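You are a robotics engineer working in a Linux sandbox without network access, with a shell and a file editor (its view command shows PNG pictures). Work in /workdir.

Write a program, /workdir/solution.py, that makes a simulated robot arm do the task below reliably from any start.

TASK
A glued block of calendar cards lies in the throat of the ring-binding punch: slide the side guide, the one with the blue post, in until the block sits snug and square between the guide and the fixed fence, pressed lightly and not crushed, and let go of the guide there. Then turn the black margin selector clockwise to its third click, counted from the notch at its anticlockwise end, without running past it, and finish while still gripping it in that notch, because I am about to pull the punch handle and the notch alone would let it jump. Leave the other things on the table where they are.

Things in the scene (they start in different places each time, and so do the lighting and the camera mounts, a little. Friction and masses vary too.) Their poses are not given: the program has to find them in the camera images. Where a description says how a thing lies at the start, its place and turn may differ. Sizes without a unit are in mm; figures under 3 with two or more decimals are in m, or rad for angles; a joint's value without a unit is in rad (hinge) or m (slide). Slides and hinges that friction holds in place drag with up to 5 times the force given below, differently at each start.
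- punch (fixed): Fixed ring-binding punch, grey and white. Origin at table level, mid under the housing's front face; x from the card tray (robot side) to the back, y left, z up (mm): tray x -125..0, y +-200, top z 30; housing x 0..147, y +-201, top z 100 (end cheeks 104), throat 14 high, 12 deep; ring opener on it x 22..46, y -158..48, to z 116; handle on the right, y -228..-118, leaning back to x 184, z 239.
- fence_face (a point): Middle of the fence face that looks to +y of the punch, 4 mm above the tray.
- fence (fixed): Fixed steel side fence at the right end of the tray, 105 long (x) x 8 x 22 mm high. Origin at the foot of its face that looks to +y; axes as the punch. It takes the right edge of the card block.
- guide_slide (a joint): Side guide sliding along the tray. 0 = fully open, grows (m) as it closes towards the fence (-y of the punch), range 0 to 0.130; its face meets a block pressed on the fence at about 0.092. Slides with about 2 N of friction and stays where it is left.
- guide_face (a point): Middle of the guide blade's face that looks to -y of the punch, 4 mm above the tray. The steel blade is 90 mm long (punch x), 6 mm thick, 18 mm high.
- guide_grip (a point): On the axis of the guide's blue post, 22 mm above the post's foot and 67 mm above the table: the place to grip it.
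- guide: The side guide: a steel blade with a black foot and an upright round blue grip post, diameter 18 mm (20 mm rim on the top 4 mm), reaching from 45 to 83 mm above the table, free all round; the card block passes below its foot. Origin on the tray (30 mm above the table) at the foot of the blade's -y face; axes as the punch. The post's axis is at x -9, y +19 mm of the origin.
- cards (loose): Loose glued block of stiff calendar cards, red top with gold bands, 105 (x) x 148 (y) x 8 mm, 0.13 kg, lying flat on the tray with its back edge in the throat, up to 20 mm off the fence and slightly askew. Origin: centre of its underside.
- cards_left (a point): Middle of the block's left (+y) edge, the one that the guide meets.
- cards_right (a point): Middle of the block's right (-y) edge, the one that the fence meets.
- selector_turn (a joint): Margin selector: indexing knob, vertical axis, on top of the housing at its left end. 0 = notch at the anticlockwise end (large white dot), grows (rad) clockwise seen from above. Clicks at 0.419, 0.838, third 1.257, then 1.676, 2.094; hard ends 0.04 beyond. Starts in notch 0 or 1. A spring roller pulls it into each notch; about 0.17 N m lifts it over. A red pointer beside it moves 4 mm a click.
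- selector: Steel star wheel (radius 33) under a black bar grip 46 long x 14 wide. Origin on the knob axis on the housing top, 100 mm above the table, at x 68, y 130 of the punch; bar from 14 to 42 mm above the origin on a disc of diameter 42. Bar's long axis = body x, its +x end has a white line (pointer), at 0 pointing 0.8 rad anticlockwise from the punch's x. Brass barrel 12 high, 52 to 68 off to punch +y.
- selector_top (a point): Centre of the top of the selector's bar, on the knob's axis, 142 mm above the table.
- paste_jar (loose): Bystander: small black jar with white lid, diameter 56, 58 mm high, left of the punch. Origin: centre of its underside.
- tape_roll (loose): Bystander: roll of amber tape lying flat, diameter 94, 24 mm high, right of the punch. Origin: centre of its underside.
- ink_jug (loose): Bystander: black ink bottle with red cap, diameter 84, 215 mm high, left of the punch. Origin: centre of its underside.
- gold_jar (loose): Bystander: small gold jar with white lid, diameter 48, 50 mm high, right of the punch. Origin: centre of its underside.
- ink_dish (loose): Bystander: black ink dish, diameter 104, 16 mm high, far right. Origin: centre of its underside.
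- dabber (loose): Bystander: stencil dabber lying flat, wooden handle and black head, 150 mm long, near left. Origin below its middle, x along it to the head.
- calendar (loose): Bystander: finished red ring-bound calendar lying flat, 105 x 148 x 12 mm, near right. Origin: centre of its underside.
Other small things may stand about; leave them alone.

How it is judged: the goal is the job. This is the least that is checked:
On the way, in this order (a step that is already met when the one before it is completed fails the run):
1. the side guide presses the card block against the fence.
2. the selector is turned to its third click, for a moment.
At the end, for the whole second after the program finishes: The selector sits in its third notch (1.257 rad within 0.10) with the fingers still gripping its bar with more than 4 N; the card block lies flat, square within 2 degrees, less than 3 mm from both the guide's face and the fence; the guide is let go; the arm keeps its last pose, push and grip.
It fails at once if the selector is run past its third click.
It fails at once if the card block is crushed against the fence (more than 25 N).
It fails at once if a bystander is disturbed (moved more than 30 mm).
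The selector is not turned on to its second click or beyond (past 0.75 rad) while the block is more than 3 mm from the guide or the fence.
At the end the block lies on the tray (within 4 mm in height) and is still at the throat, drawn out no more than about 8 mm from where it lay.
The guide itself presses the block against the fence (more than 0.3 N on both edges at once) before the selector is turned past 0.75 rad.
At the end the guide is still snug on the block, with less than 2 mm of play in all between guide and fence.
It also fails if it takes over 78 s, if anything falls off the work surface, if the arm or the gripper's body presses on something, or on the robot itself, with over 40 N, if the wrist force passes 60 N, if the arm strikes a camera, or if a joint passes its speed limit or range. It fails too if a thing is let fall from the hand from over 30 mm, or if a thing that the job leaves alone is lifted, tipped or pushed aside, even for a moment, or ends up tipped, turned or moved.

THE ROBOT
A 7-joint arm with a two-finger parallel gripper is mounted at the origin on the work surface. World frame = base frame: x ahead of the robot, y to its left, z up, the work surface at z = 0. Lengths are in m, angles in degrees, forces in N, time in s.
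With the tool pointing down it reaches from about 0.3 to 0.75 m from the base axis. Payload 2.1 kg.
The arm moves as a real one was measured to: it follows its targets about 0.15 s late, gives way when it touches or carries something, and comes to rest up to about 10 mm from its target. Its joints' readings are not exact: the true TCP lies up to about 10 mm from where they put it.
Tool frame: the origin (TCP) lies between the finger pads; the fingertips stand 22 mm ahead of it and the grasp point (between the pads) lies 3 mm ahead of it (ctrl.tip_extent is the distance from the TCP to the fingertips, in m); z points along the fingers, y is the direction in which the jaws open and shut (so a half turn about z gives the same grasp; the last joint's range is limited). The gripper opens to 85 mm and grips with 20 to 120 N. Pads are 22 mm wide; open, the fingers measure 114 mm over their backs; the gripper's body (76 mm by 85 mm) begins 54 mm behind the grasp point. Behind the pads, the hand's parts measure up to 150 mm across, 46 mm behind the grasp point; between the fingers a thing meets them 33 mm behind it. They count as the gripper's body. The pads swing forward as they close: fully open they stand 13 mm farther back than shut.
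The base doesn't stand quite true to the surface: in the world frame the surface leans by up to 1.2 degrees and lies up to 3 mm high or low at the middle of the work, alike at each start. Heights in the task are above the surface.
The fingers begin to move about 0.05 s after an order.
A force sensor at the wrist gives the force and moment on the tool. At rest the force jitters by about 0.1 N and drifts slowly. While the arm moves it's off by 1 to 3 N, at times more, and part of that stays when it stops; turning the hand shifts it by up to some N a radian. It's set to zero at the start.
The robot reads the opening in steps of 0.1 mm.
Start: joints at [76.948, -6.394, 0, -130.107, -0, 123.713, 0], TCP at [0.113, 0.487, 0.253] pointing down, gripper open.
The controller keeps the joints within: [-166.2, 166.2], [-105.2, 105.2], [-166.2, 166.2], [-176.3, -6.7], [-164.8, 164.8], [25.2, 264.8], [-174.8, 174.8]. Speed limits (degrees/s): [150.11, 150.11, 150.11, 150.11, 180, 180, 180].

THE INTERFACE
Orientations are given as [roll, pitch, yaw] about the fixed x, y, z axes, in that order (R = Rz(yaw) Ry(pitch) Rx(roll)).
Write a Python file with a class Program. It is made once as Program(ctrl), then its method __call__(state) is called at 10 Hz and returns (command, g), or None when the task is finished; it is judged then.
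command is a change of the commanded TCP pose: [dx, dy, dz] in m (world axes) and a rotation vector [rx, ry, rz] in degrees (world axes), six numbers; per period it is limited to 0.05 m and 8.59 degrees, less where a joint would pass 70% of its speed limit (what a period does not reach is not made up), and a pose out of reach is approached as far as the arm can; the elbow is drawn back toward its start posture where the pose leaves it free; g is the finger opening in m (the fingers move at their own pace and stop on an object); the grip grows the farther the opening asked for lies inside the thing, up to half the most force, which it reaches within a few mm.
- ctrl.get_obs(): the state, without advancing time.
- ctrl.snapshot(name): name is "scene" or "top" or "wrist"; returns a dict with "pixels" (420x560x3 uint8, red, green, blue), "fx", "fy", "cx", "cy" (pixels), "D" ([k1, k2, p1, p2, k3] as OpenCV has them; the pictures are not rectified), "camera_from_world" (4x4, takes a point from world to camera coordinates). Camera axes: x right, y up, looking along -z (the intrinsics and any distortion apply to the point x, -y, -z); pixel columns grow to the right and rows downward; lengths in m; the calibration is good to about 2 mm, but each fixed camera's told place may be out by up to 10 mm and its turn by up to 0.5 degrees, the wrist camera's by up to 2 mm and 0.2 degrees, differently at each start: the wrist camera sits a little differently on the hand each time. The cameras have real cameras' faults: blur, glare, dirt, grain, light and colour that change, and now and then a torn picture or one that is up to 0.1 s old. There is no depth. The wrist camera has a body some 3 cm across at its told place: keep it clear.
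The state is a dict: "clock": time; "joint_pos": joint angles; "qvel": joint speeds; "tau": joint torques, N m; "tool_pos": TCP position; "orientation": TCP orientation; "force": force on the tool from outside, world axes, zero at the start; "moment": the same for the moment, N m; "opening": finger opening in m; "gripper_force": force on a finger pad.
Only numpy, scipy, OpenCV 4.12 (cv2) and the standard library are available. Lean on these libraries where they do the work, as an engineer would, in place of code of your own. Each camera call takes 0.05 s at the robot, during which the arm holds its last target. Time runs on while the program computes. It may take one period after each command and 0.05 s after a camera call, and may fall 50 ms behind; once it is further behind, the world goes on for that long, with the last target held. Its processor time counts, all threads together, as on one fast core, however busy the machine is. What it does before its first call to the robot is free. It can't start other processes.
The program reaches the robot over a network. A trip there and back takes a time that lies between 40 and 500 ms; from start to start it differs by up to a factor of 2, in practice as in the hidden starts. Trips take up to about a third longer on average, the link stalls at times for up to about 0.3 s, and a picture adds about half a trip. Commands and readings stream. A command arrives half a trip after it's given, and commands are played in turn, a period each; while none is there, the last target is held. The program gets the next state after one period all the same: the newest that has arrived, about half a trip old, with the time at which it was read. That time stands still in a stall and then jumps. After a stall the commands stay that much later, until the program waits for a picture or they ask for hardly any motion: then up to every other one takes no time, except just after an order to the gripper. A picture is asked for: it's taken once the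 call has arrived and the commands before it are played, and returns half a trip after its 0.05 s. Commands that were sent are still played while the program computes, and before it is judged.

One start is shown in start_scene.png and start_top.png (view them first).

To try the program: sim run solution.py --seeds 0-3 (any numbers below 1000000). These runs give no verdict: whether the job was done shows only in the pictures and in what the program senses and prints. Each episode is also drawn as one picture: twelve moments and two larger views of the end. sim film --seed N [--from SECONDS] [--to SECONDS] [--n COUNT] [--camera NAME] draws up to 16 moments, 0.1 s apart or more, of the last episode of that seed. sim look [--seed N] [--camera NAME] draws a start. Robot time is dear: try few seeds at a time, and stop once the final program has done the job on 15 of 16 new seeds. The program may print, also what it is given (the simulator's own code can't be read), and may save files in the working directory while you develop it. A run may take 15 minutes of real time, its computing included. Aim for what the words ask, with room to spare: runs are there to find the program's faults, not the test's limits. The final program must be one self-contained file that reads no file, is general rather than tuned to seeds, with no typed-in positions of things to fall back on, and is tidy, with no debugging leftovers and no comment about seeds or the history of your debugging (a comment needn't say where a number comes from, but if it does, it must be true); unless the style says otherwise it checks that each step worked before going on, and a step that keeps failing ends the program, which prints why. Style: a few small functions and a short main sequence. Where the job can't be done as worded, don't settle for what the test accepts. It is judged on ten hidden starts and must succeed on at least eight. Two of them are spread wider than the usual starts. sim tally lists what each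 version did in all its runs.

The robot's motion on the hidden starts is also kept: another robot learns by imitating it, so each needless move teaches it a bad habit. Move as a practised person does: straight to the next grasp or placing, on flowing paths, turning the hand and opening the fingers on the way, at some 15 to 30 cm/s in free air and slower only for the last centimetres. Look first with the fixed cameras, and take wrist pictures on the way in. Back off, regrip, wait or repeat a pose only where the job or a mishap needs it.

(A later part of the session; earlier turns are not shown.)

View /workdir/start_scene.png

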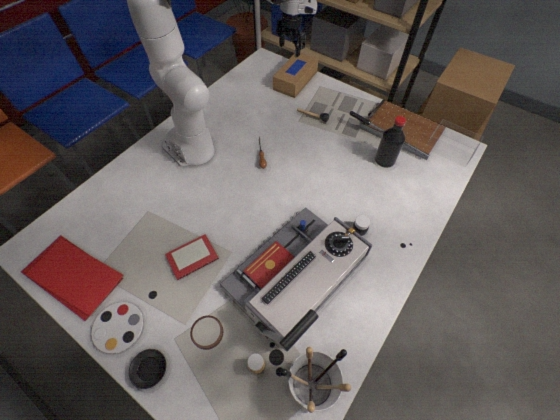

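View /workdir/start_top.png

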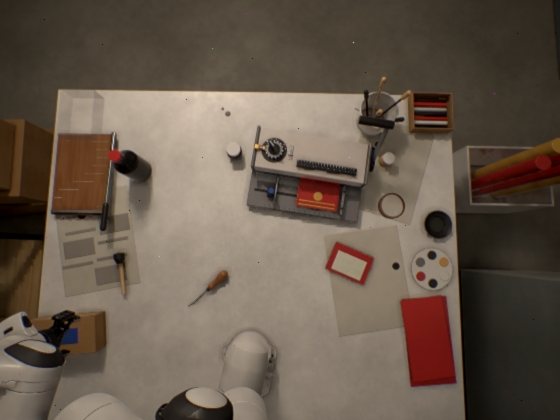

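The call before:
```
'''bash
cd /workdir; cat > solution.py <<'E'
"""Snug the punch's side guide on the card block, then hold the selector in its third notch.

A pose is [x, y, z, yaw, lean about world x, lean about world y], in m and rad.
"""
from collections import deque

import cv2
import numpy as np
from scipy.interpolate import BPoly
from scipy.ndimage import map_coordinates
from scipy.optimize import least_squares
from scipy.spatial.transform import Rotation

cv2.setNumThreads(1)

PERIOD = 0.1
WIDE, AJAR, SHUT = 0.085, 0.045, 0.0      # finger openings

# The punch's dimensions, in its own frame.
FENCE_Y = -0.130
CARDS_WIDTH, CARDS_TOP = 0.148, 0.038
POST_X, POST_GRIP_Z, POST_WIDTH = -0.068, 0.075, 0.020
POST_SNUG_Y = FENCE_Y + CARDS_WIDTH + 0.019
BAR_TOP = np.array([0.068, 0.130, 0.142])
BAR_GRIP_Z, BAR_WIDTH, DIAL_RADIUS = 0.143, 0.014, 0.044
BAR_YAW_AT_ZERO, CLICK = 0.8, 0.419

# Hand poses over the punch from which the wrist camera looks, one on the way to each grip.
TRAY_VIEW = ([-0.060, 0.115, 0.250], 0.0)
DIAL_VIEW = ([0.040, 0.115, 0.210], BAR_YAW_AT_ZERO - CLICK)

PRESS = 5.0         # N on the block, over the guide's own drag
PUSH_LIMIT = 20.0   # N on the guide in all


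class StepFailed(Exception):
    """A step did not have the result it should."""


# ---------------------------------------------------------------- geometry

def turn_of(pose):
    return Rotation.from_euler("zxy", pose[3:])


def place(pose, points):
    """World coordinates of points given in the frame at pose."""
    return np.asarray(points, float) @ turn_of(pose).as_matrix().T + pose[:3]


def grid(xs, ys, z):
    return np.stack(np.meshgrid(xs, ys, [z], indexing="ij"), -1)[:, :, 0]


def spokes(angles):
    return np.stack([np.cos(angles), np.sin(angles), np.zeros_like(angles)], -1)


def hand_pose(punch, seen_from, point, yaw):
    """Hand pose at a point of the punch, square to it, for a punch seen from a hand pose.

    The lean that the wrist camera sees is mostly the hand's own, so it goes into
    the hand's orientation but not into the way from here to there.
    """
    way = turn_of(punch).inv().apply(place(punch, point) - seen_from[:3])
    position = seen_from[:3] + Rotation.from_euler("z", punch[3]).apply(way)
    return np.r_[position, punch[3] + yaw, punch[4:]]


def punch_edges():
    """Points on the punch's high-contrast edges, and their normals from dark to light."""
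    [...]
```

```text
seed 0: ran (22.22 s)
  peaks (forces smoothed over 0.04 s; joint_speed as a share of its limit): {'wrist_N': 8.48, 'joint_speed': 0.38}
  printed:
    Guide not set: no grip on the post (opening 16.4 mm)
    Guide not set: no grip on the post (opening 16.3 mm)
    Guide not set: no grip on the post (opening 16.3 mm)
    Stopped: the block could not be set snug between guide and fence
seed 0 drawn, picture: /workdir/pics/film_4_0.png
1 run
 2.77 grip/glide  534.3  95.4 257.1   1.8 |e -28.2 11.7  9.7  5.8 -1.6 -0.1 |t   0.0 -0.0  0.9 -0.0 |f   2.3 -0.2 -1.2  -0.01  85.0  0.0
 3.10 grip/glide  561.4  79.4 248.8  -2.7 |e   0.8 -3.7  9.4  1.3 -0.9  0.2 |t   0.0  0.8  0.9 -0.0 |f   1.7 -0.9 -0.3  -0.00  85.0  0.0
 3.18 grip/glide  561.8  80.9 249.3  -2.9 |e   4.2 -1.1 23.1  1.1 -0.5  0.3 |t   0.0  1.2  0.9 -0.0 |f   1.1 -1.3 -0.3  -0.01  81.5  0.0
 3.30 grip/glide  561.7  82.2 249.1  -2.9 |e   6.9  1.0 41.8  1.1 -0.1  0.6 |t   0.0  1.2  0.9 -0.0 |f   0.9 -0.9  0.1  -0.01  65.8  0.0
 3.40 grip/glide  560.1  81.7 246.6  -3.0 |e   6.8  1.0 60.9  1.0  0.4  1.3 |t   0.0  1.2  0.9 -0.1 |f   0.8 -1.3  1.3   0.00  51.1  0.0
 3.49 grip/glide  556.2  80.8 238.7  -3.1 |e   3.4  0.2 74.9  0.9  0.8  2.2 |t   0.0  1.2  0.9 -0.3 |f   1.0 -0.5  0.5  -0.00  45.0  0.0
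 3.61 grip/glide  551.7  80.1 220.1  -3.0 |e  -0.9 -0.4 77.5  0.9  0.9  2.6 |t   0.2  1.2  0.9 -0.4 |f   0.7 -0.8 -0.8  -0.01  45.0  0.0
 3.70 grip/glide  548.9  79.7 200.4  -3.1 |e  -3.7 -0.7 77.0  0.9  0.6  2.6 |t   0.9  1.4  0.9 -0.6 |f   0.7 -1.6 -0.1  -0.01  45.0  0.0
 3.80 grip/glide  547.1  79.7 178.8  -3.2 |e  -5.4 -0.7 71.3  0.8  0.2  2.3 |t   1.9  1.5  0.9 -0.7 |f   1.2 -1.5  0.4  -0.00  45.0  0.0
 3.90 grip/glide  546.6  79.9 158.1  -3.3 |e  -6.0 -0.5 62.6  0.7 -0.1  1.8 |t   2.9  1.6  0.9 -0.9 |f   1.0 -1.4 -1.0  -0.02  45.0  0.0
 3.99 grip/glide  546.3  79.8 139.6  -3.4 |e  -6.3 -0.7 51.8  0.6 -0.5  1.5 |t   4.1  1.7  0.9 -1.0 |f   0.4 -0.1  0.5  -0.01  45.0  0.0
 4.10 grip/glide  546.8  79.6 119.6  -3.5 |e  -5.8 -0.9 36.1  0.5 -0.6  1.1 |t   5.1  1.9  0.9 -1.0 |f   1.0 -1.6 -0.4  -0.02  45.0  0.0
 4.18 grip/glide  547.9  79.3 106.7  -3.6 |e  -4.7 -1.1 25.5  0.3 -0.7  0.9 |t   5.9  2.1  0.9 -1.1 |f   1.0 -2.1 -0.6  -0.01  45.0  0.0
 4.29 grip/glide  549.8  79.2  94.2  -3.8 |e  -2.8 -1.2 13.8  0.1 -0.7  0.6 |t   6.4  2.3  0.9 -1.1 |f   0.7 -1.0 -0.6  -0.01  45.0  0.0
 4.40 guide/grip  551.4  79.4  86.6  -4.0 |e  -1.2 -1.1  6.2 -0.0 -0.5  0.3 |t   6.7  2.5  0.9 -1.1 |f   0.4 -0.9 -0.6  -0.00  45.0  0.0
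 4.50 guide/grip  552.6  79.6  83.5  -4.1 |e   0.1 -0.9  3.1 -0.1 -0.4  0.0 |t   6.7  2.5  0.9 -1.1 |f   0.0  0.0  0.0  -0.01  45.0  0.0
 4.60 guide/grip  553.6  79.9  82.8  -4.1 |e   1.1 -0.6  2.4 -0.1 -0.2 -0.2 |t   6.7  2.5  0.9 -1.1 |f  -0.0  0.2  0.3  -0.01  45.0  0.0
 4.70 guide/grip  554.3  80.2  82.8  -4.2 |e   1.7 -0.3  2.3 -0.2 -0.0 -0.3 |t   6.7  2.5  0.9 -1.1 |f  -0.3 -0.1  0.5  -0.01  42.6  0.0
 4.80 guide/grip  554.5  80.5  82.6  -4.2 |e   2.0  0.0  2.2 -0.2  0.1 -0.3 |t   6.7  2.5  0.9 -1.1 |f  -0.3 -0.0  0.1  -0.01  28.0  0.0
 4.90 guide/grip  554.7  80.4  82.8  -4.3 |e   2.2 -0.0  2.3 -0.3  0.3 -0.3 |t   6.4  2.4  0.9 -1.1 |f  -4.7 -2.5 -0.0  -0.02  16.4 59.4
 5.00 guide/grip  554.6  80.4  82.6  -4.3 |e   2.0 -0.1  2.2 -0.4  0.4 -0.3 |t   6.2  2.4  1.4 -1.1 |f  -4.0 -1.3  7.3   0.01  16.4 60.0
 5.07 guide/grip  554.6  80.4  82.6  -4.4 |e   2.0 -0.1  2.2 -0.4  0.4 -0.3 |t   6.0  2.4  1.9 -1.1 |f  -4.0 -1.4  7.1   0.01  16.4 59.9
 5.19 guide/grip  554.6  80.4  82.6  -4.4 |e   2.0 -0.1  2.2 -0.5  0.5 -0.3 |t   5.8  2.4  2.3 -1.1 |f  -4.1 -1.8  7.1   0.02  16.4 59.5
 5.29 guide/grip  554.6  80.4  82.6  -4.5 |e   2.0 -0.1  2.2 -0.5  0.6 -0.3 |t   5.6  2.4  2.7 -1.1 |f  -3.9 -2.0  6.9   0.02  16.4 59.3
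 5.40 guide/grip  554.6  80.4  82.6  -4.5 |e   2.0 -0.1  2.2 -0.6  0.7 -0.2 |t   5.4  2.3  3.1 -1.1 |f  -3.9 -1.9  6.2   0.04  16.4 59.0
 5.49 guide/grip  554.6  80.3  82.6  -4.6 |e   2.0 -0.1  2.2 -0.6  0.8 -0.2 |t   5.2  2.3  3.5 -1.1 |f  -3.6 -2.3  6.1   0.04  16.4 58.8
 5.60 guide/grip  554.6  80.3  82.6  -4.6 |e   2.0 -0.1  2.2 -0.6  0.9 -0.2 |t   5.1  2.2  3.8 -1.1 |f  -3.7 -2.5  5.7   0.05  16.4 58.6
 5.68 guide/grip  554.6  80.3  82.6  -4.6 |e   2.0 -0.1  2.2 -0.7  0.9 -0.2 |t   4.9  2.1  4.1 -1.1 |f  -3.5 -2.4  5.6   0.06  16.4 58.5
 5.79 guide/grip  554.6  80.3  82.6  -4.6 |e   2.0 -0.1  2.2 -0.6  1.0 -0.2 |t   4.7  2.0  4.4 -1.1 |f  -3.3 -2.6  5.1   0.06  16.4 58.4
 5.90 guide/grip  554.6  80.3  82.6  -4.6 |e   2.0 -0.2  2.2 -0.6  1.0 -0.2 |t   4.6  2.0  4.7 -1.1 |f  -3.1 -2.4  4.6   0.04  16.4 58.4
 5.99 guide/grip  554.6  80.3  82.6  -4.6 |e   2.0 -0.2  2.2 -0.6  1.0 -0.2 |t   4.5  1.9  4.9 -1.1 |f  -2.8 -2.2  4.1   0.05  16.4 58.4
 6.10 guide/grip  554.6  80.3  82.6  -4.6 |e   2.0 -0.2  2.2 -0.6  1.0 -0.2 |t   4.4  1.9  5.1 -1.1 |f  -2.6 -2.1  3.8   0.05  16.4 58.4
 6.18 guide/grip  554.6  80.3  82.7  -4.6 |e   2.0 -0.2  2.2 -0.6  1.0 -0.2 |t   4.3  1.8  5.2 -1.1 |f  -2.5 -2.2  3.6   0.04  16.4 58.4
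 6.30 guide/grip  554.6  80.3  82.7  -4.6 |e   2.0 -0.2  2.2 -0.6  1.0 -0.2 |t   4.3  1.7  5.4 -1.1 |f  -2.3 -2.1  3.2   0.05  16.4 58.4
 6.40 guide/grip  554.6  80.3  82.7  -4.6 |e   2.0 -0.2  2.2 -0.6  1.0 -0.2 |t   4.2  1.7  5.5 -1.1 |f  -2.2 -2.1  3.0   0.05  16.4 58.3
 6.50 guide/grip  554.6  80.3  82.7  -4.6 |e   2.0 -0.2  2.2 -0.6  1.0 -0.2 |t   4.2  1.7  5.6 -1.1 |f  -2.0 -1.9  2.8   0.06  16.4 58.3
 6.60 guide/grip  554.6  80.3  82.7  -4.6 |e   2.0 -0.2  2.2 -0.6  1.0 -0.2 |t   4.2  1.6  5.7 -1.1 |f  -1.9 -2.0  2.6   0.05  16.4 58.3
 6.70 guide/grip  554.6  80.3  82.7  -4.6 |e   2.0 -0.2  2.2 -0.6  1.0 -0.2 |t   4.1  1.6  5.8 -1.1 |f  -1.8 -1.9  2.5   0.05  16.4 58.3
 6.78 guide/grip  554.6  80.3  82.7  -4.6 |e   2.0 -0.2  2.2 -0.6  1.0 -0.2 |t   4.1  1.6  5.8 -1.1 |f  -1.8 -1.8  2.4   0.06  16.4 58.3
 6.90 guide/grip  554.6  80.3  82.7  -4.6 |e   2.0 -0.2  2.2 -0.6  1.0 -0.2 |t   4.1  1.5  5.9 -1.1 |f  -1.7 -1.9  2.3   0.05  16.4 58.3
 7.00 ide/let_go  554.6  80.3  82.7  -4.6 |e   2.0 -0.2  2.3 -0.6  1.0 -0.2 |t   4.1  1.5  6.0 -1.1 |f  -1.6 -1.7  2.1   0.06  16.4 58.3
 7.08 ide/let_go  554.6  80.3  82.7  -4.6 |e   0.0  0.0  0.0 -0.6  1.0 -0.2 |t   4.1  1.5  6.0 -1.1 |f  -1.5 -1.8  2.0   0.04  16.4 58.3
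 7.20 ide/let_go  554.6  80.3  82.7  -4.6 |e  -0.0 -0.0 -0.0 -0.6  1.0 -0.2 |t   4.1  1.5  6.0 -1.1 |f  -0.4 -0.8  0.0  -0.00  18.9  1.6
 7.30 uide/glide  554.5  81.6  82.7  -4.7 |e  -0.1  1.3 -3.3 -1.1  1.1 -0.2 |t   4.1  1.3  6.0 -1.0 |f  -0.1 -0.2  0.1  -0.01  33.5  0.0
 7.38 uide/glide  554.6  82.8  82.9  -4.7 |e   0.0  2.6-12.8 -2.1  1.1 -0.2 |t   4.1  0.9  6.0 -0.9 |f  -0.4  0.1  0.2  -0.01  45.9  0.0
 7.50 uide/glide  556.4  83.3  84.2  -4.7 |e   1.7  3.0-27.7 -3.8  1.2 -0.4 |t   3.8  0.4  6.0 -0.7 |f   0.1  0.2  0.6  -0.01  63.1  0.0
 7.58 uide/glide  557.5  82.9  85.0  -4.7 |e   2.1  2.6-49.7 -6.2  1.2 -0.5 |t   3.2 -0.1  6.0 -0.6 |f   0.4  0.1 -0.1  -0.02  74.7  0.0
 7.70 uide/glide  559.9  82.9  88.6  -4.4 |e   1.8  2.6-72.0 -8.6  1.1 -0.9 |t   2.4 -0.5  6.0 -0.5 |f  -0.3  0.3 -1.0  -0.02  85.0  0.0
 7.78 uide/glide  562.9  83.6  94.9  -3.9 |e  -3.5  3.2-90.2-10.9  1.0 -1.6 |t   1.6 -1.1  6.0 -0.5 |f  -0.2  0.4 -0.8  -0.01  85.0  0.0
 7.90 uide/glide  566.4  84.8 115.1  -2.3 |e -18.3  4.1-88.0-12.0  0.8 -2.1 |t   1.6 -1.9  6.0 -0.5 |f   0.0  1.3 -0.1  -0.01  85.0  0.0
 8.00 uide/glide  568.6  85.0 140.4  -0.2 |e -40.5  4.1-71.0-12.6  0.7 -2.2 |t   1.6 -2.7  6.0 -0.5 |f  -1.0 -0.1 -0.3  -0.02  85.0  0.0
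 8.09 uide/glide  571.0  84.5 167.8   2.1 |e -60.7  3.3-46.6-12.7  0.7 -2.3 |t   1.6 -3.4  6.0 -0.5 |f  -0.7  0.8  1.1  -0.01  85.0  0.0
 8.19 uide/glide  576.0  83.4 195.8   4.6 |e -71.9  1.9-19.4-11.9  0.7 -2.4 |t   1.6 -3.7  6.0 -0.5 |f  -1.4  1.3  1.7  -0.01  85.0  0.0
 8.30 uide/glide  588.8  81.6 218.6   7.4 |e -68.8  0.0  3.2-10.1  0.6 -2.5 |t   1.6 -3.8  5.3 -0.5 |f  -0.5 -0.2  1.8  -0.01  85.0  0.0
 8.38 uide/glide  603.3  80.0 229.1   9.6 |e -57.6 -1.6 13.6 -8.2  0.5 -2.5 |t   1.6 -3.7  2.9 -0.5 |f  -1.5 -0.3  3.1  -0.01  85.0  0.0
 8.50 grip/glide  626.8  78.5 230.9  12.4 |e -31.5 -3.0 16.3 -5.0  0.1 -2.0 |t   1.6 -3.3  0.1 -0.5 |f  -0.1  0.5  1.5  -0.01  85.0  0.0
 8.83 grip/glide  662.6  79.6 213.7  16.1 |e  12.2 -1.6  1.6  0.2 -0.7  0.5 |t   1.3 -3.1  0.1 -0.5 |f   0.3  0.7 -0.6   0.00  85.0  0.0
 8.93 grip/glide  663.3  79.8 214.9  16.3 |e  25.9 -0.9  7.0  2.8 -0.8  0.8 |t   0.8 -2.8  0.1 -0.5 |f  -1.1  0.4  0.7  -0.01  80.6  0.0
 9.03 grip/glide  662.4  79.7 215.5  16.3 |e  43.3 -0.1 13.6  6.3 -1.0  1.0 |t   0.6 -2.6  0.1 -0.5 |f  -0.2 -0.1  0.9  -0.01  67.0  0.0
 9.13 grip/glide  660.2  79.5 213.3  16.2 |e  61.6  0.5 19.1 10.2 -1.1  1.4 |t   0.6 -2.6  0.1 -0.5 |f   0.4  0.3  1.5   0.00  52.4  0.0
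 9.22 grip/glide  655.3  78.7 208.3  15.5 |e  76.1  0.5 24.2 13.4 -1.3  2.1 |t   0.6 -2.5  0.1 -0.5 |f   0.3 -0.2 -0.1   0.00  45.0  0.0
 9.33 grip/glide  640.3  76.8 199.2  12.9 |e  76.3 -0.7 30.8 14.8 -1.6  3.5 |t   0.6 -2.3  0.1 -0.5 |f   1.4  0.2 -0.6   0.01  45.0  0.0
 9.42 grip/glide  626.4  75.7 193.3  10.4 |e  69.4 -1.5 45.3 13.9 -1.5  4.0 |t   0.6 -2.0  0.1 -0.5 |f   0.7  0.1  1.1   0.00  45.0  0.0
 9.53 grip/glide  603.2  74.6 184.6   6.3 |e  48.3 -2.4 56.6  9.7 -1.4  4.1 |t   0.6 -1.5  0.1 -0.5 |f   0.6  0.3  0.2  -0.01  45.0  0.0
 9.63 grip/glide  582.8  74.4 173.9   2.5 |e  28.5 -2.7 62.9  6.0 -1.1  3.7 |t   0.6 -1.0  0.1 -0.5 |f   0.7 -0.7  1.1  -0.02  45.0  0.0
 9.72 grip/glide  569.0  74.2 162.8   0.2 |e  14.8 -2.9 64.9  3.7 -0.9  3.2 |t   0.6 -0.5  0.1 -0.5 |f  -1.8 -0.0  0.3  -0.01  45.0  0.0
 9.82 grip/glide  557.8  73.7 144.4  -1.9 |e   3.6 -3.4 55.2  1.6 -0.6  2.3 |t   0.6  0.1  0.1 -0.5 |f   0.1  0.4  0.2  -0.01  45.0  0.0
 9.93 grip/glide  550.6  73.1 124.8  -2.7 |e  -3.5 -4.0 40.3  0.8 -0.4  1.3 |t   1.2  0.8  0.1 -0.5 |f  -1.6  0.5 -0.6  -0.01  45.0  0.0
10.03 grip/glide  548.2  73.0 109.0  -3.0 |e  -6.0 -4.1 27.0  0.5 -0.2  0.4 |t   2.3  1.6  0.1 -0.6 |f  -0.3  1.4 -1.0  -0.01  45.0  0.0
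10.13 grip/glide  548.4  73.2  96.5  -3.1 |e  -5.8 -3.9 15.2  0.4 -0.1 -0.4 |t   3.3  2.3  0.1 -0.7 |f   0.2  0.4 -1.2  -0.01  45.0  0.0
10.22 guide/grip  549.4  73.5  89.0  -3.2 |e  -4.8 -3.5  7.7  0.3 -0.0 -0.9 |t   4.2  2.9  0.1 -0.7 |f  -1.0  0.1 -0.4  -0.02  45.0  0.0
10.32 guide/grip  550.9  74.3  84.0  -3.2 |e  -3.2 -2.7  2.7  0.3  0.1 -1.3 |t   4.8  3.4  0.1 -0.8 |f  -0.2 -0.4  0.0  -0.01  45.0  0.0
10.43 guide/grip  552.0  75.3  82.2  -3.2 |e  -2.2 -1.8  0.9  0.2  0.1 -1.5 |t   4.8  3.4  0.1 -0.8 |f   0.0  0.0  0.0  -0.01  45.0  0.0
10.53 guide/grip  552.3  76.0  82.3  -3.3 |e  -1.8 -1.0  1.0  0.2  0.2 -1.6 |t   4.8  3.4  0.1 -0.8 |f  -0.3 -0.0  0.1  -0.00  45.0  0.0
10.63 guide/grip  552.9  76.7  82.8  -3.4 |e  -1.3 -0.4  1.5  0.1  0.2 -1.7 |t   4.8  3.4  0.1 -0.8 |f   0.1 -0.5  0.2  -0.02  44.5  0.0
10.73 guide/grip  553.7  77.2  83.4  -3.4 |e  -0.5  0.1  2.1  0.1  0.2 -1.8 |t   4.8  3.4  0.1 -0.8 |f   0.0 -0.3  0.2  -0.01  30.5  0.0
10.83 guide/grip  554.1  79.7  83.9  -3.3 |e  -0.1  2.7  2.6  0.1  0.3 -1.8 |t   4.8  3.2  0.3 -0.8 |f  -1.5 -4.4  4.4  -0.07  16.3 61.6
10.93 guide/grip  554.1  79.7  83.9  -3.4 |e  -0.0  2.7  2.6  0.1  0.3 -1.8 |t   4.7  3.2  0.5 -0.8 |f  -2.7  0.4  3.9   0.00  16.3 61.7
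11.04 guide/grip  554.1  79.7  83.9  -3.4 |e  -0.0  2.7  2.6  0.1  0.3 -1.8 |t   4.6  3.2  0.7 -0.8 |f  -2.7  0.4  4.2   0.02  16.3 61.7
11.13 guide/grip  554.1  79.7  83.9  -3.4 |e  -0.0  2.7  2.6  0.1  0.3 -1.8 |t   4.5  3.2  0.9 -0.8 |f  -2.7  0.4  4.0   0.02  16.3 61.8
11.22 guide/grip  554.1  79.7  83.9  -3.4 |e  -0.0  2.7  2.6  0.1  0.3 -1.8 |t   4.4  3.2  1.1 -0.8 |f  -2.8  0.5  4.1   0.02  16.3 61.7
11.32 guide/grip  554.1  79.7  83.9  -3.4 |e  -0.0  2.7  2.6  0.1  0.3 -1.8 |t   4.3  3.2  1.3 -0.8 |f  -2.9  0.5  4.1   0.02  16.3 61.7
11.43 guide/grip  554.1  79.7  83.9  -3.4 |e  -0.0  2.7  2.6  0.1  0.3 -1.8 |t   4.2  3.2  1.5 -0.8 |f  -2.8  0.5  4.1   0.02  16.3 61.7
11.53 guide/grip  554.1  79.7  83.9  -3.4 |e  -0.0  2.7  2.6  0.1  0.3 -1.8 |t   4.0  3.2  1.7 -0.8 |f  -2.9  0.4  4.1   0.02  16.3 61.7
11.62 guide/grip  554.1  79.7  83.9  -3.4 |e  -0.0  2.7  2.6  0.1  0.3 -1.8 |t   3.9  3.2  1.9 -0.8 |f  -2.9  0.5  4.0   0.02  16.3 61.7
11.73 guide/grip  554.1  79.7  83.9  -3.4 |e  -0.0  2.7  2.6  0.1  0.3 -1.8 |t   3.8  3.2  2.1 -0.8 |f  -2.8  0.5  4.0   0.02  16.3 61.7
11.82 guide/grip  554.1  79.7  83.9  -3.4 |e  -0.0  2.7  2.6  0.1  0.3 -1.8 |t   3.7  3.2  2.3 -0.8 |f  -2.8  0.4  3.9   0.02  16.3 61.7
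11.92 guide/grip  554.1  79.7  83.9  -3.4 |e  -0.0  2.7  2.6  0.1  0.3 -1.8 |t   3.6  3.2  2.5 -0.8 |f  -2.8  0.5  4.0   0.03  16.3 61.7
12.03 guide/grip  554.1  79.7  83.9  -3.4 |e  -0.0  2.7  2.6  0.1  0.3 -1.8 |t   3.5  3.2  2.7 -0.8 |f  -2.8  0.4  3.9   0.03  16.3 61.7
12.13 guide/grip  554.1  79.7  83.9  -3.4 |e  -0.0  2.7  2.6  0.1  0.3 -1.8 |t   3.4  3.2  2.9 -0.8 |f  -2.9  0.5  3.8   0.03  16.3 61.7
12.20 guide/grip  554.1  79.7  83.9  -3.4 |e  -0.0  2.7  2.6  0.1  0.3 -1.8 |t   3.3  3.2  3.1 -0.8 |f  -2.8  0.5  3.9   0.04  16.3 61.7
12.32 guide/grip  554.1  79.7  83.9  -3.4 |e  -0.0  2.7  2.6  0.1  0.3 -1.8 |t   3.2  3.2  3.3 -0.8 |f  -2.9  0.4  3.8   0.04  16.3 61.7
12.43 guide/grip  554.1  79.7  83.9  -3.4 |e  -0.0  2.7  2.6  0.1  0.3 -1.8 |t   3.1  3.2  3.5 -0.8 |f  -2.8  0.4  3.7   0.03  16.3 61.7
12.53 guide/grip  554.1  79.7  83.9  -3.4 |e  -0.0  2.7  2.6  0.1  0.3 -1.8 |t   3.0  3.2  3.7 -0.8 |f  -2.9  0.3  3.8   0.04  16.3 61.7
12.63 guide/grip  554.1  79.7  83.9  -3.4 |e  -0.0  2.7  2.6  0.1  0.3 -1.8 |t   2.9  3.2  3.9 -0.8 |f  -2.9  0.3  3.9   0.04  16.3 61.7
12.73 guide/grip  554.1  79.7  83.9  -3.4 |e  -0.0  2.7  2.6  0.1  0.3 -1.8 |t   2.8  3.2  4.0 -0.8 |f  -2.9  0.2  3.8   0.03  16.3 61.7
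12.82 guide/grip  554.1  79.7  83.9  -3.4 |e  -0.0  2.7  2.6  0.1  0.3 -1.8 |t   2.6  3.2  4.2 -0.8 |f  -2.8  0.2  3.7   0.04  16.3 61.7
12.91 ide/let_go  554.1  79.7  83.9  -3.4 |e  -0.0  2.7  2.6  0.1  0.3 -1.8 |t   2.5  3.2  4.4 -0.8 |f  -2.8  0.1  3.8   0.04  16.3 61.7
13.03 ide/let_go  554.1  79.7  83.9  -3.4 |e   0.0  0.0  0.0  0.1  0.3 -1.8 |t   2.5  3.2  4.4 -0.8 |f  -2.8 -0.0  3.8   0.04  16.3 61.7
13.13 ide/let_go  554.1  79.7  83.9  -3.4 |e  -0.0  0.0 -0.0  0.1  0.3 -1.8 |t   2.5  3.2  4.4 -0.8 |f  -1.5 -1.0  0.3  -0.00  17.0 42.2
13.23 uide/glide  554.3  79.6  84.0  -3.5 |e   0.2 -0.1 -3.2 -0.3  0.3 -1.9 |t   2.5  3.2  4.4 -0.8 |f  -0.1 -0.1  0.1  -0.02  30.9  0.0
13.32 uide/glide  554.5  79.8  84.2  -3.5 |e   0.3  0.1-12.9 -1.4  0.4 -1.9 |t   2.5  3.1  4.4 -0.8 |f  -0.2 -0.7  0.0  -0.02  43.3  0.0
13.43 uide/glide  555.5  81.5  85.1  -3.6 |e   1.2  1.8-28.3 -3.1  0.4 -2.0 |t   2.2  2.8  4.4 -0.8 |f  -0.6  0.3  0.5  -0.00  60.6  0.0
13.53 uide/glide  556.3  82.6  85.8  -3.5 |e   1.4  2.9-50.5 -5.5  0.5 -2.1 |t   1.9  2.3  4.4 -0.8 |f  -0.6  0.6 -0.3  -0.01  74.6  0.0
13.63 uide/glide  558.8  83.3  88.1  -3.5 |e   0.9  3.7-74.2 -8.2  0.5 -2.4 |t   1.2  1.7  4.4 -0.8 |f  -0.6 -0.4 -1.1  -0.00  84.9  0.0
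13.72 uide/glide  561.2  84.2  93.7  -3.4 |e  -5.4  4.7-93.1-10.8  0.6 -2.5 |t   0.6  0.9  4.4 -0.8 |f  -0.5  0.4 -1.6  -0.01  85.0  0.0
13.82 uide/glide  564.1  85.3 109.7  -2.2 |e -21.4  6.3-94.7-12.4  0.6 -2.4 |t   0.6 -0.1  4.4 -0.8 |f  -1.2 -0.3 -1.7  -0.00  85.0  0.0
13.93 uide/glide  566.9  85.5 136.0  -0.2 |e -43.4  7.0-76.5-13.0  0.6 -2.2 |t   0.6 -1.2  4.4 -0.8 |f  -1.1 -0.6 -0.7  -0.00  85.0  0.0
14.03 uide/glide  569.6  84.4 165.9   2.2 |e -63.3  6.4-49.5-13.1  0.5 -2.0 |t   0.6 -2.0  4.4 -0.8 |f  -1.2  0.5  0.8  -0.01  85.0  0.0
14.13 uide/glide  575.5  82.5 195.1   4.8 |e -73.8  4.9-21.1-12.2  0.5 -1.9 |t   0.6 -2.5  4.4 -0.8 |f  -1.6  0.4  1.1  -0.01  85.0  0.0
14.22 uide/glide  586.6  80.2 216.0   7.3 |e -72.6  2.8 -0.3-10.7  0.4 -2.0 |t   0.6 -2.6  4.4 -0.8 |f  -0.5  0.8  1.4  -0.00  85.0  0.0
14.32 uide/glide  603.8  77.3 229.3   9.9 |e -58.6 -0.0 13.0 -8.4  0.3 -1.9 |t   0.6 -2.6  2.1 -0.8 |f  -0.9  0.4  1.8  -0.02  85.0  0.0
14.43 grip/glide  625.8  75.1 230.6  12.5 |e -34.1 -2.2 15.1 -5.4  0.1 -1.5 |t   0.6 -2.2 -0.5 -0.8 |f  -0.2  0.5  0.2  -0.02  85.0  0.0
14.78 grip/glide  663.5  75.4 213.9  16.4 |e  11.3 -1.7  0.8 -0.0 -0.4  0.9 |t   0.4 -1.9 -0.5 -0.8 |f   0.4  0.5 -0.1  -0.01  85.0  0.0
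14.88 grip/glide  663.9  75.7 215.5  16.5 |e  24.5 -1.3  6.4  2.5 -0.4  1.1 |t   0.1 -1.6 -0.5 -0.8 |f  -0.4 -0.2 -0.2  -0.01  83.6  0.0
14.98 grip/glide  663.5  75.8 216.3  16.5 |e  41.9 -1.0 13.0  5.9 -0.5  1.3 |t  -0.1 -1.4 -0.5 -0.8 |f  -0.4  0.4  0.1  -0.02  70.5  0.0
15.08 grip/glide  661.6  75.6 214.5  16.5 |e  60.1 -1.0 18.5  9.8 -0.5  1.6 |t  -0.1 -1.2 -0.5 -0.8 |f  -0.3  0.7  0.9  -0.01  56.2  0.0
15.18 grip/glide  656.8  75.0 209.3  15.9 |e  74.4 -1.3 22.6 13.0 -0.6  2.3 |t  -0.1 -0.9 -0.5 -0.8 |f   0.7  0.9  0.7   0.00  45.3  0.0
15.28 grip/glide  644.0  74.1 201.1  13.8 |e  77.6 -2.0 28.4 14.8 -0.8  3.6 |t  -0.1 -0.5 -0.5 -0.8 |f   0.8  0.5 -0.4  -0.01  45.0  0.0
15.38 grip/glide  628.1  73.9 194.2  10.8 |e  70.3 -2.1 40.8 14.3 -0.8  4.1 |t  -0.1 -0.1 -0.5 -0.8 |f   0.8 -0.8  0.4   0.00  45.0  0.0
15.48 grip/glide  608.8  74.7 187.3   7.4 |e  53.8 -1.3 53.6 10.9 -0.7  4.1 |t  -0.1  0.1 -0.5 -0.8 |f  -0.1  0.0  1.2  -0.01  45.0  0.0
15.58 grip/glide  588.3  75.8 178.1   3.8 |e  34.2 -0.2 61.4  7.2 -0.6  3.9 |t  -0.1  0.2 -0.5 -0.8 |f  -0.2 -1.1  0.8  -0.01  45.0  0.0
15.67 grip/glide  572.8  76.3 166.9   0.9 |e  18.8  0.3 63.4  4.3 -0.5  3.4 |t  -0.1  0.2 -0.5 -0.8 |f   0.6  0.0  0.4  -0.01  45.0  0.0
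15.77 grip/glide  559.1  76.3 148.7  -1.6 |e   5.2  0.3 54.7  1.9 -0.2  2.5 |t  -0.1  0.2 -0.5 -0.8 |f  -0.8 -0.1  0.5  -0.02  45.0  0.0
15.88 grip/glide  550.5  75.6 128.3  -2.7 |e  -3.4 -0.3 40.5  0.7  0.0  1.4 |t   0.5  0.2 -0.5 -0.8 |f  -0.4 -0.1 -0.7  -0.02  45.0  0.0
15.98 grip/glide  547.2  75.3 112.1  -3.2 |e  -6.7 -0.6 28.2  0.3  0.3  0.4 |t   1.7  0.3 -0.5 -0.8 |f  -0.6 -0.2 -0.2  -0.02  45.0  0.0
16.07 grip/glide  547.1  75.4 101.4  -3.4 |e  -6.8 -0.5 19.6  0.1  0.4 -0.4 |t   2.9  0.4 -0.5 -0.8 |f   0.2 -0.4  0.1  -0.02  45.0  0.0
16.18 grip/glide  548.1  75.8  91.8  -3.5 |e  -5.8 -0.2 10.8 -0.0  0.6 -1.0 |t   4.0  0.5 -0.5 -0.8 |f  -0.2 -0.5  0.1  -0.03  45.0  0.0
16.28 guide/grip  549.4  76.1  86.2  -3.6 |e  -4.5  0.1  5.2 -0.1  0.6 -1.3 |t   4.8  0.4 -0.5 -0.8 |f  -0.2 -0.4 -0.2  -0.01  45.0  0.0
16.38 guide/grip  550.3  76.3  83.3  -3.6 |e  -3.6  0.3  2.3 -0.2  0.7 -1.5 |t   4.8  0.4 -0.5 -0.8 |f   0.0  0.0  0.0  -0.01  45.0  0.0
16.48 guide/grip  550.6  76.3  81.9  -3.7 |e  -3.3  0.4  0.8 -0.2  0.7 -1.6 |t   4.8  0.4 -0.5 -0.8 |f   0.6  0.4 -0.2  -0.02  45.0  0.0
16.56 guide/grip  551.0  76.4  81.9  -3.7 |e  -2.9  0.4  0.8 -0.3  0.7 -1.6 |t   4.8  0.4 -0.5 -0.8 |f   0.3  0.3 -0.0  -0.01  45.0  0.0
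16.67 guide/grip  552.4  76.6  82.6  -3.7 |e  -1.5  0.6  1.6 -0.3  0.7 -1.7 |t   4.8  0.4 -0.5 -0.8 |f   0.4  0.7  0.3  -0.01  35.4  0.0
16.78 guide/grip  553.2  77.8  83.1  -3.7 |e  -0.7  1.9  2.0 -0.2  0.7 -1.8 |t   4.7  0.6 -0.5 -0.8 |f  -1.9  3.8  2.3   0.04  18.0  9.3
16.88 guide/grip  553.3  78.3  83.2  -3.7 |e  -0.6  2.3  2.1 -0.2  0.7 -1.8 |t   4.5  0.6 -0.0 -0.8 |f  -4.0  0.5  7.2   0.03  16.4 61.4
16.96 guide/grip  553.3  78.3  83.2  -3.7 |e  -0.6  2.3  2.1 -0.2  0.7 -1.8 |t   4.3  0.6  0.4 -0.8 |f  -4.3  0.6  7.3   0.03  16.4 61.3
17.05 guide/grip  553.3  78.3  83.2  -3.7 |e  -0.6  2.3  2.1 -0.2  0.7 -1.8 |t   4.1  0.6  0.9 -0.8 |f  -4.2  0.6  7.1   0.03  16.4 61.3
17.18 guide/grip  553.3  78.3  83.2  -3.7 |e  -0.6  2.3  2.1 -0.2  0.7 -1.8 |t   3.9  0.6  1.4 -0.8 |f  -4.2  0.6  7.2   0.03  16.4 61.3
17.27 guide/grip  553.3  78.3  83.1  -3.7 |e  -0.6  2.3  2.1 -0.2  0.7 -1.8 |t   3.7  0.6  1.8 -0.8 |f  -4.2  0.7  7.2   0.03  16.4 61.3
17.38 guide/grip  553.3  78.3  83.2  -3.7 |e  -0.6  2.3  2.1 -0.2  0.7 -1.8 |t   3.5  0.6  2.3 -0.8 |f  -4.2  0.6  7.2   0.03  16.4 61.3
17.48 guide/grip  553.3  78.3  83.2  -3.7 |e  -0.6  2.3  2.1 -0.2  0.7 -1.8 |t   3.2  0.6  2.7 -0.8 |f  -4.3  0.6  7.0   0.02  16.4 61.3
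17.58 guide/grip  553.3  78.3  83.2  -3.7 |e  -0.6  2.3  2.1 -0.2  0.7 -1.8 |t   3.0  0.6  3.1 -0.8 |f  -4.3  0.6  6.9   0.04  16.4 61.3
17.68 guide/grip  553.3  78.3  83.2  -3.7 |e  -0.6  2.3  2.1 -0.2  0.7 -1.8 |t   2.8  0.6  3.5 -0.8 |f  -4.3  0.6  6.4   0.03  16.4 61.3
17.78 guide/grip  553.3  78.3  83.2  -3.7 |e  -0.6  2.3  2.2 -0.2  0.7 -1.8 |t   2.6  0.6  3.9 -0.8 |f  -4.1  0.6  6.0   0.04  16.4 61.3
17.88 guide/grip  553.3  78.3  83.2  -3.7 |e  -0.6  2.3  2.2 -0.2  0.7 -1.8 |t   2.4  0.6  4.2 -0.8 |f  -4.1  0.6  5.6   0.03  16.4 61.2
17.97 guide/grip  553.3  78.3  83.2  -3.7 |e  -0.6  2.3  2.2 -0.2  0.7 -1.8 |t   2.2  0.6  4.5 -0.8 |f  -4.0  0.5  5.3   0.03  16.4 61.2
18.07 guide/grip  553.3  78.3  83.2  -3.7 |e  -0.6  2.3  2.2 -0.2  0.7 -1.8 |t   2.0  0.6  4.8 -0.8 |f  -3.9  0.7  5.1   0.03  16.4 61.2
18.18 guide/grip  553.3  78.3  83.2  -3.7 |e  -0.6  2.3  2.2 -0.2  0.7 -1.9 |t   1.8  0.6  5.1 -0.8 |f  -3.7  0.5  4.6   0.03  16.4 61.1
18.27 guide/grip  553.3  78.3  83.2  -3.7 |e  -0.6  2.3  2.2 -0.2  0.7 -1.9 |t   1.6  0.6  5.3 -0.8 |f  -3.7  0.6  4.3   0.03  16.4 61.1
18.38 guide/grip  553.3  78.3  83.3  -3.7 |e  -0.6  2.3  2.2 -0.2  0.7 -1.9 |t   1.4  0.6  5.5 -0.8 |f  -3.7  0.6  4.2   0.03  16.4 61.0
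18.48 guide/grip  553.3  78.3  83.3  -3.7 |e  -0.6  2.3  2.2 -0.2  0.7 -1.9 |t   1.3  0.6  5.7 -0.8 |f  -3.6  0.5  3.8   0.03  16.4 61.0
18.57 guide/grip  553.3  78.3  83.3  -3.7 |e  -0.6  2.3  2.2 -0.2  0.7 -1.9 |t   1.1  0.6  5.9 -0.8 |f  -3.5  0.6  3.7   0.04  16.3 61.0
18.68 guide/grip  553.3  78.3  83.3  -3.7 |e  -0.6  2.3  2.2 -0.2  0.7 -1.9 |t   1.0  0.6  6.0 -0.8 |f  -3.5  0.6  3.5   0.03  16.3 60.9
18.77 guide/grip  553.3  78.3  83.3  -3.7 |e  -0.6  2.3  2.2 -0.2  0.7 -1.9 |t   0.8  0.6  6.2 -0.8 |f  -3.5  0.5  3.3   0.04  16.3 60.9
18.88 ide/let_go  553.3  78.3  83.3  -3.7 |e  -0.5  2.3  2.3 -0.2  0.7 -1.9 |t   0.6  0.6  6.3 -0.8 |f  -3.3  0.5  3.1   0.04  16.3 60.9
18.98 ide/let_go  553.3  78.3  83.3  -3.7 |e   0.0  0.0  0.0 -0.2  0.7 -1.9 |t   0.6  0.6  6.3 -0.8 |f  -3.3  0.5  2.9   0.03  16.3 60.9
19.08 ide/let_go  553.3  78.3  83.3  -3.7 |e  -0.0 -0.0  0.0 -0.2  0.7 -1.9 |t   0.6  0.6  6.3 -0.8 |f  -3.4  0.5  2.8   0.04  16.3 60.9
19.18 uide/glide  553.5  78.3  83.4  -3.7 |e   0.1  0.0 -3.1 -0.6  0.7 -1.9 |t   0.6  0.6  6.3 -0.8 |f   0.4  0.6  0.6  -0.01  27.2  0.0
19.27 uide/glide  553.7  78.3  83.6  -3.8 |e   0.3  0.0-12.8 -1.7  0.7 -1.9 |t   0.6  0.6  6.3 -0.7 |f   0.1  0.6  0.1  -0.02  40.8  0.0
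19.38 uide/glide  554.2  78.5  84.0  -3.8 |e   0.7  0.3-28.8 -3.4  0.7 -2.0 |t   0.6  0.6  6.3 -0.6 |f   0.1  0.2 -0.3  -0.01  56.9  0.0
19.48 uide/glide  554.7  79.0  84.8  -3.8 |e   0.6  0.7-51.0 -5.8  0.7 -2.1 |t   0.4  0.4  6.3 -0.6 |f   0.1  0.4 -0.2  -0.02  72.4  0.0
19.58 uide/glide  556.6  79.7  87.4  -3.8 |e  -0.5  1.4-74.5 -8.5  0.8 -2.3 |t   0.0  0.2  6.3 -0.5 |f   0.8  0.6 -0.6  -0.01  84.5  0.0
19.68 uide/glide  558.8  80.4  93.9  -3.6 |e  -7.0  2.2-92.7-11.1  0.7 -2.5 |t  -0.3 -0.2  6.3 -0.5 |f  -0.0  0.7 -1.6  -0.01  85.0  0.0
19.77 uide/glide  561.1  80.9 106.7  -2.7 |e -23.8  3.0-97.4-12.9  0.6 -2.4 |t  -0.3 -0.7  6.3 -0.5 |f   0.3  0.0 -1.0  -0.02  85.0  0.0
19.88 uide/glide  564.2  81.7 133.3  -0.5 |e -45.7  4.1-78.9-13.5  0.5 -2.3 |t  -0.3 -1.3  6.3 -0.5 |f  -0.7 -0.3 -1.6  -0.01  85.0  0.0
19.97 uide/glide  566.3  82.0 157.5   1.5 |e -66.3  4.6-57.6-13.8  0.4 -2.1 |t  -0.3 -1.9  6.3 -0.5 |f   0.2 -0.6  0.3  -0.01  85.0  0.0
20.08 uide/glide  572.0  81.9 192.1   4.6 |e -77.0  4.8-23.8-12.5  0.3 -2.0 |t  -0.3 -2.6  6.3 -0.5 |f  -0.4  0.5 -0.4  -0.01  85.0  0.0
20.18 uide/glide  582.2  81.3 214.3   7.1 |e -76.6  4.3 -1.7-11.0  0.2 -2.0 |t  -0.3 -3.1  6.3 -0.5 |f  -0.5  0.0  2.3  -0.01  85.0  0.0
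20.27 uide/glide  597.2  79.4 228.7   9.5 |e -65.0  2.4 12.7 -8.8  0.1 -2.0 |t  -0.3 -3.4  4.0 -0.5 |f  -0.3 -0.5  2.5  -0.01  85.0  0.0
```

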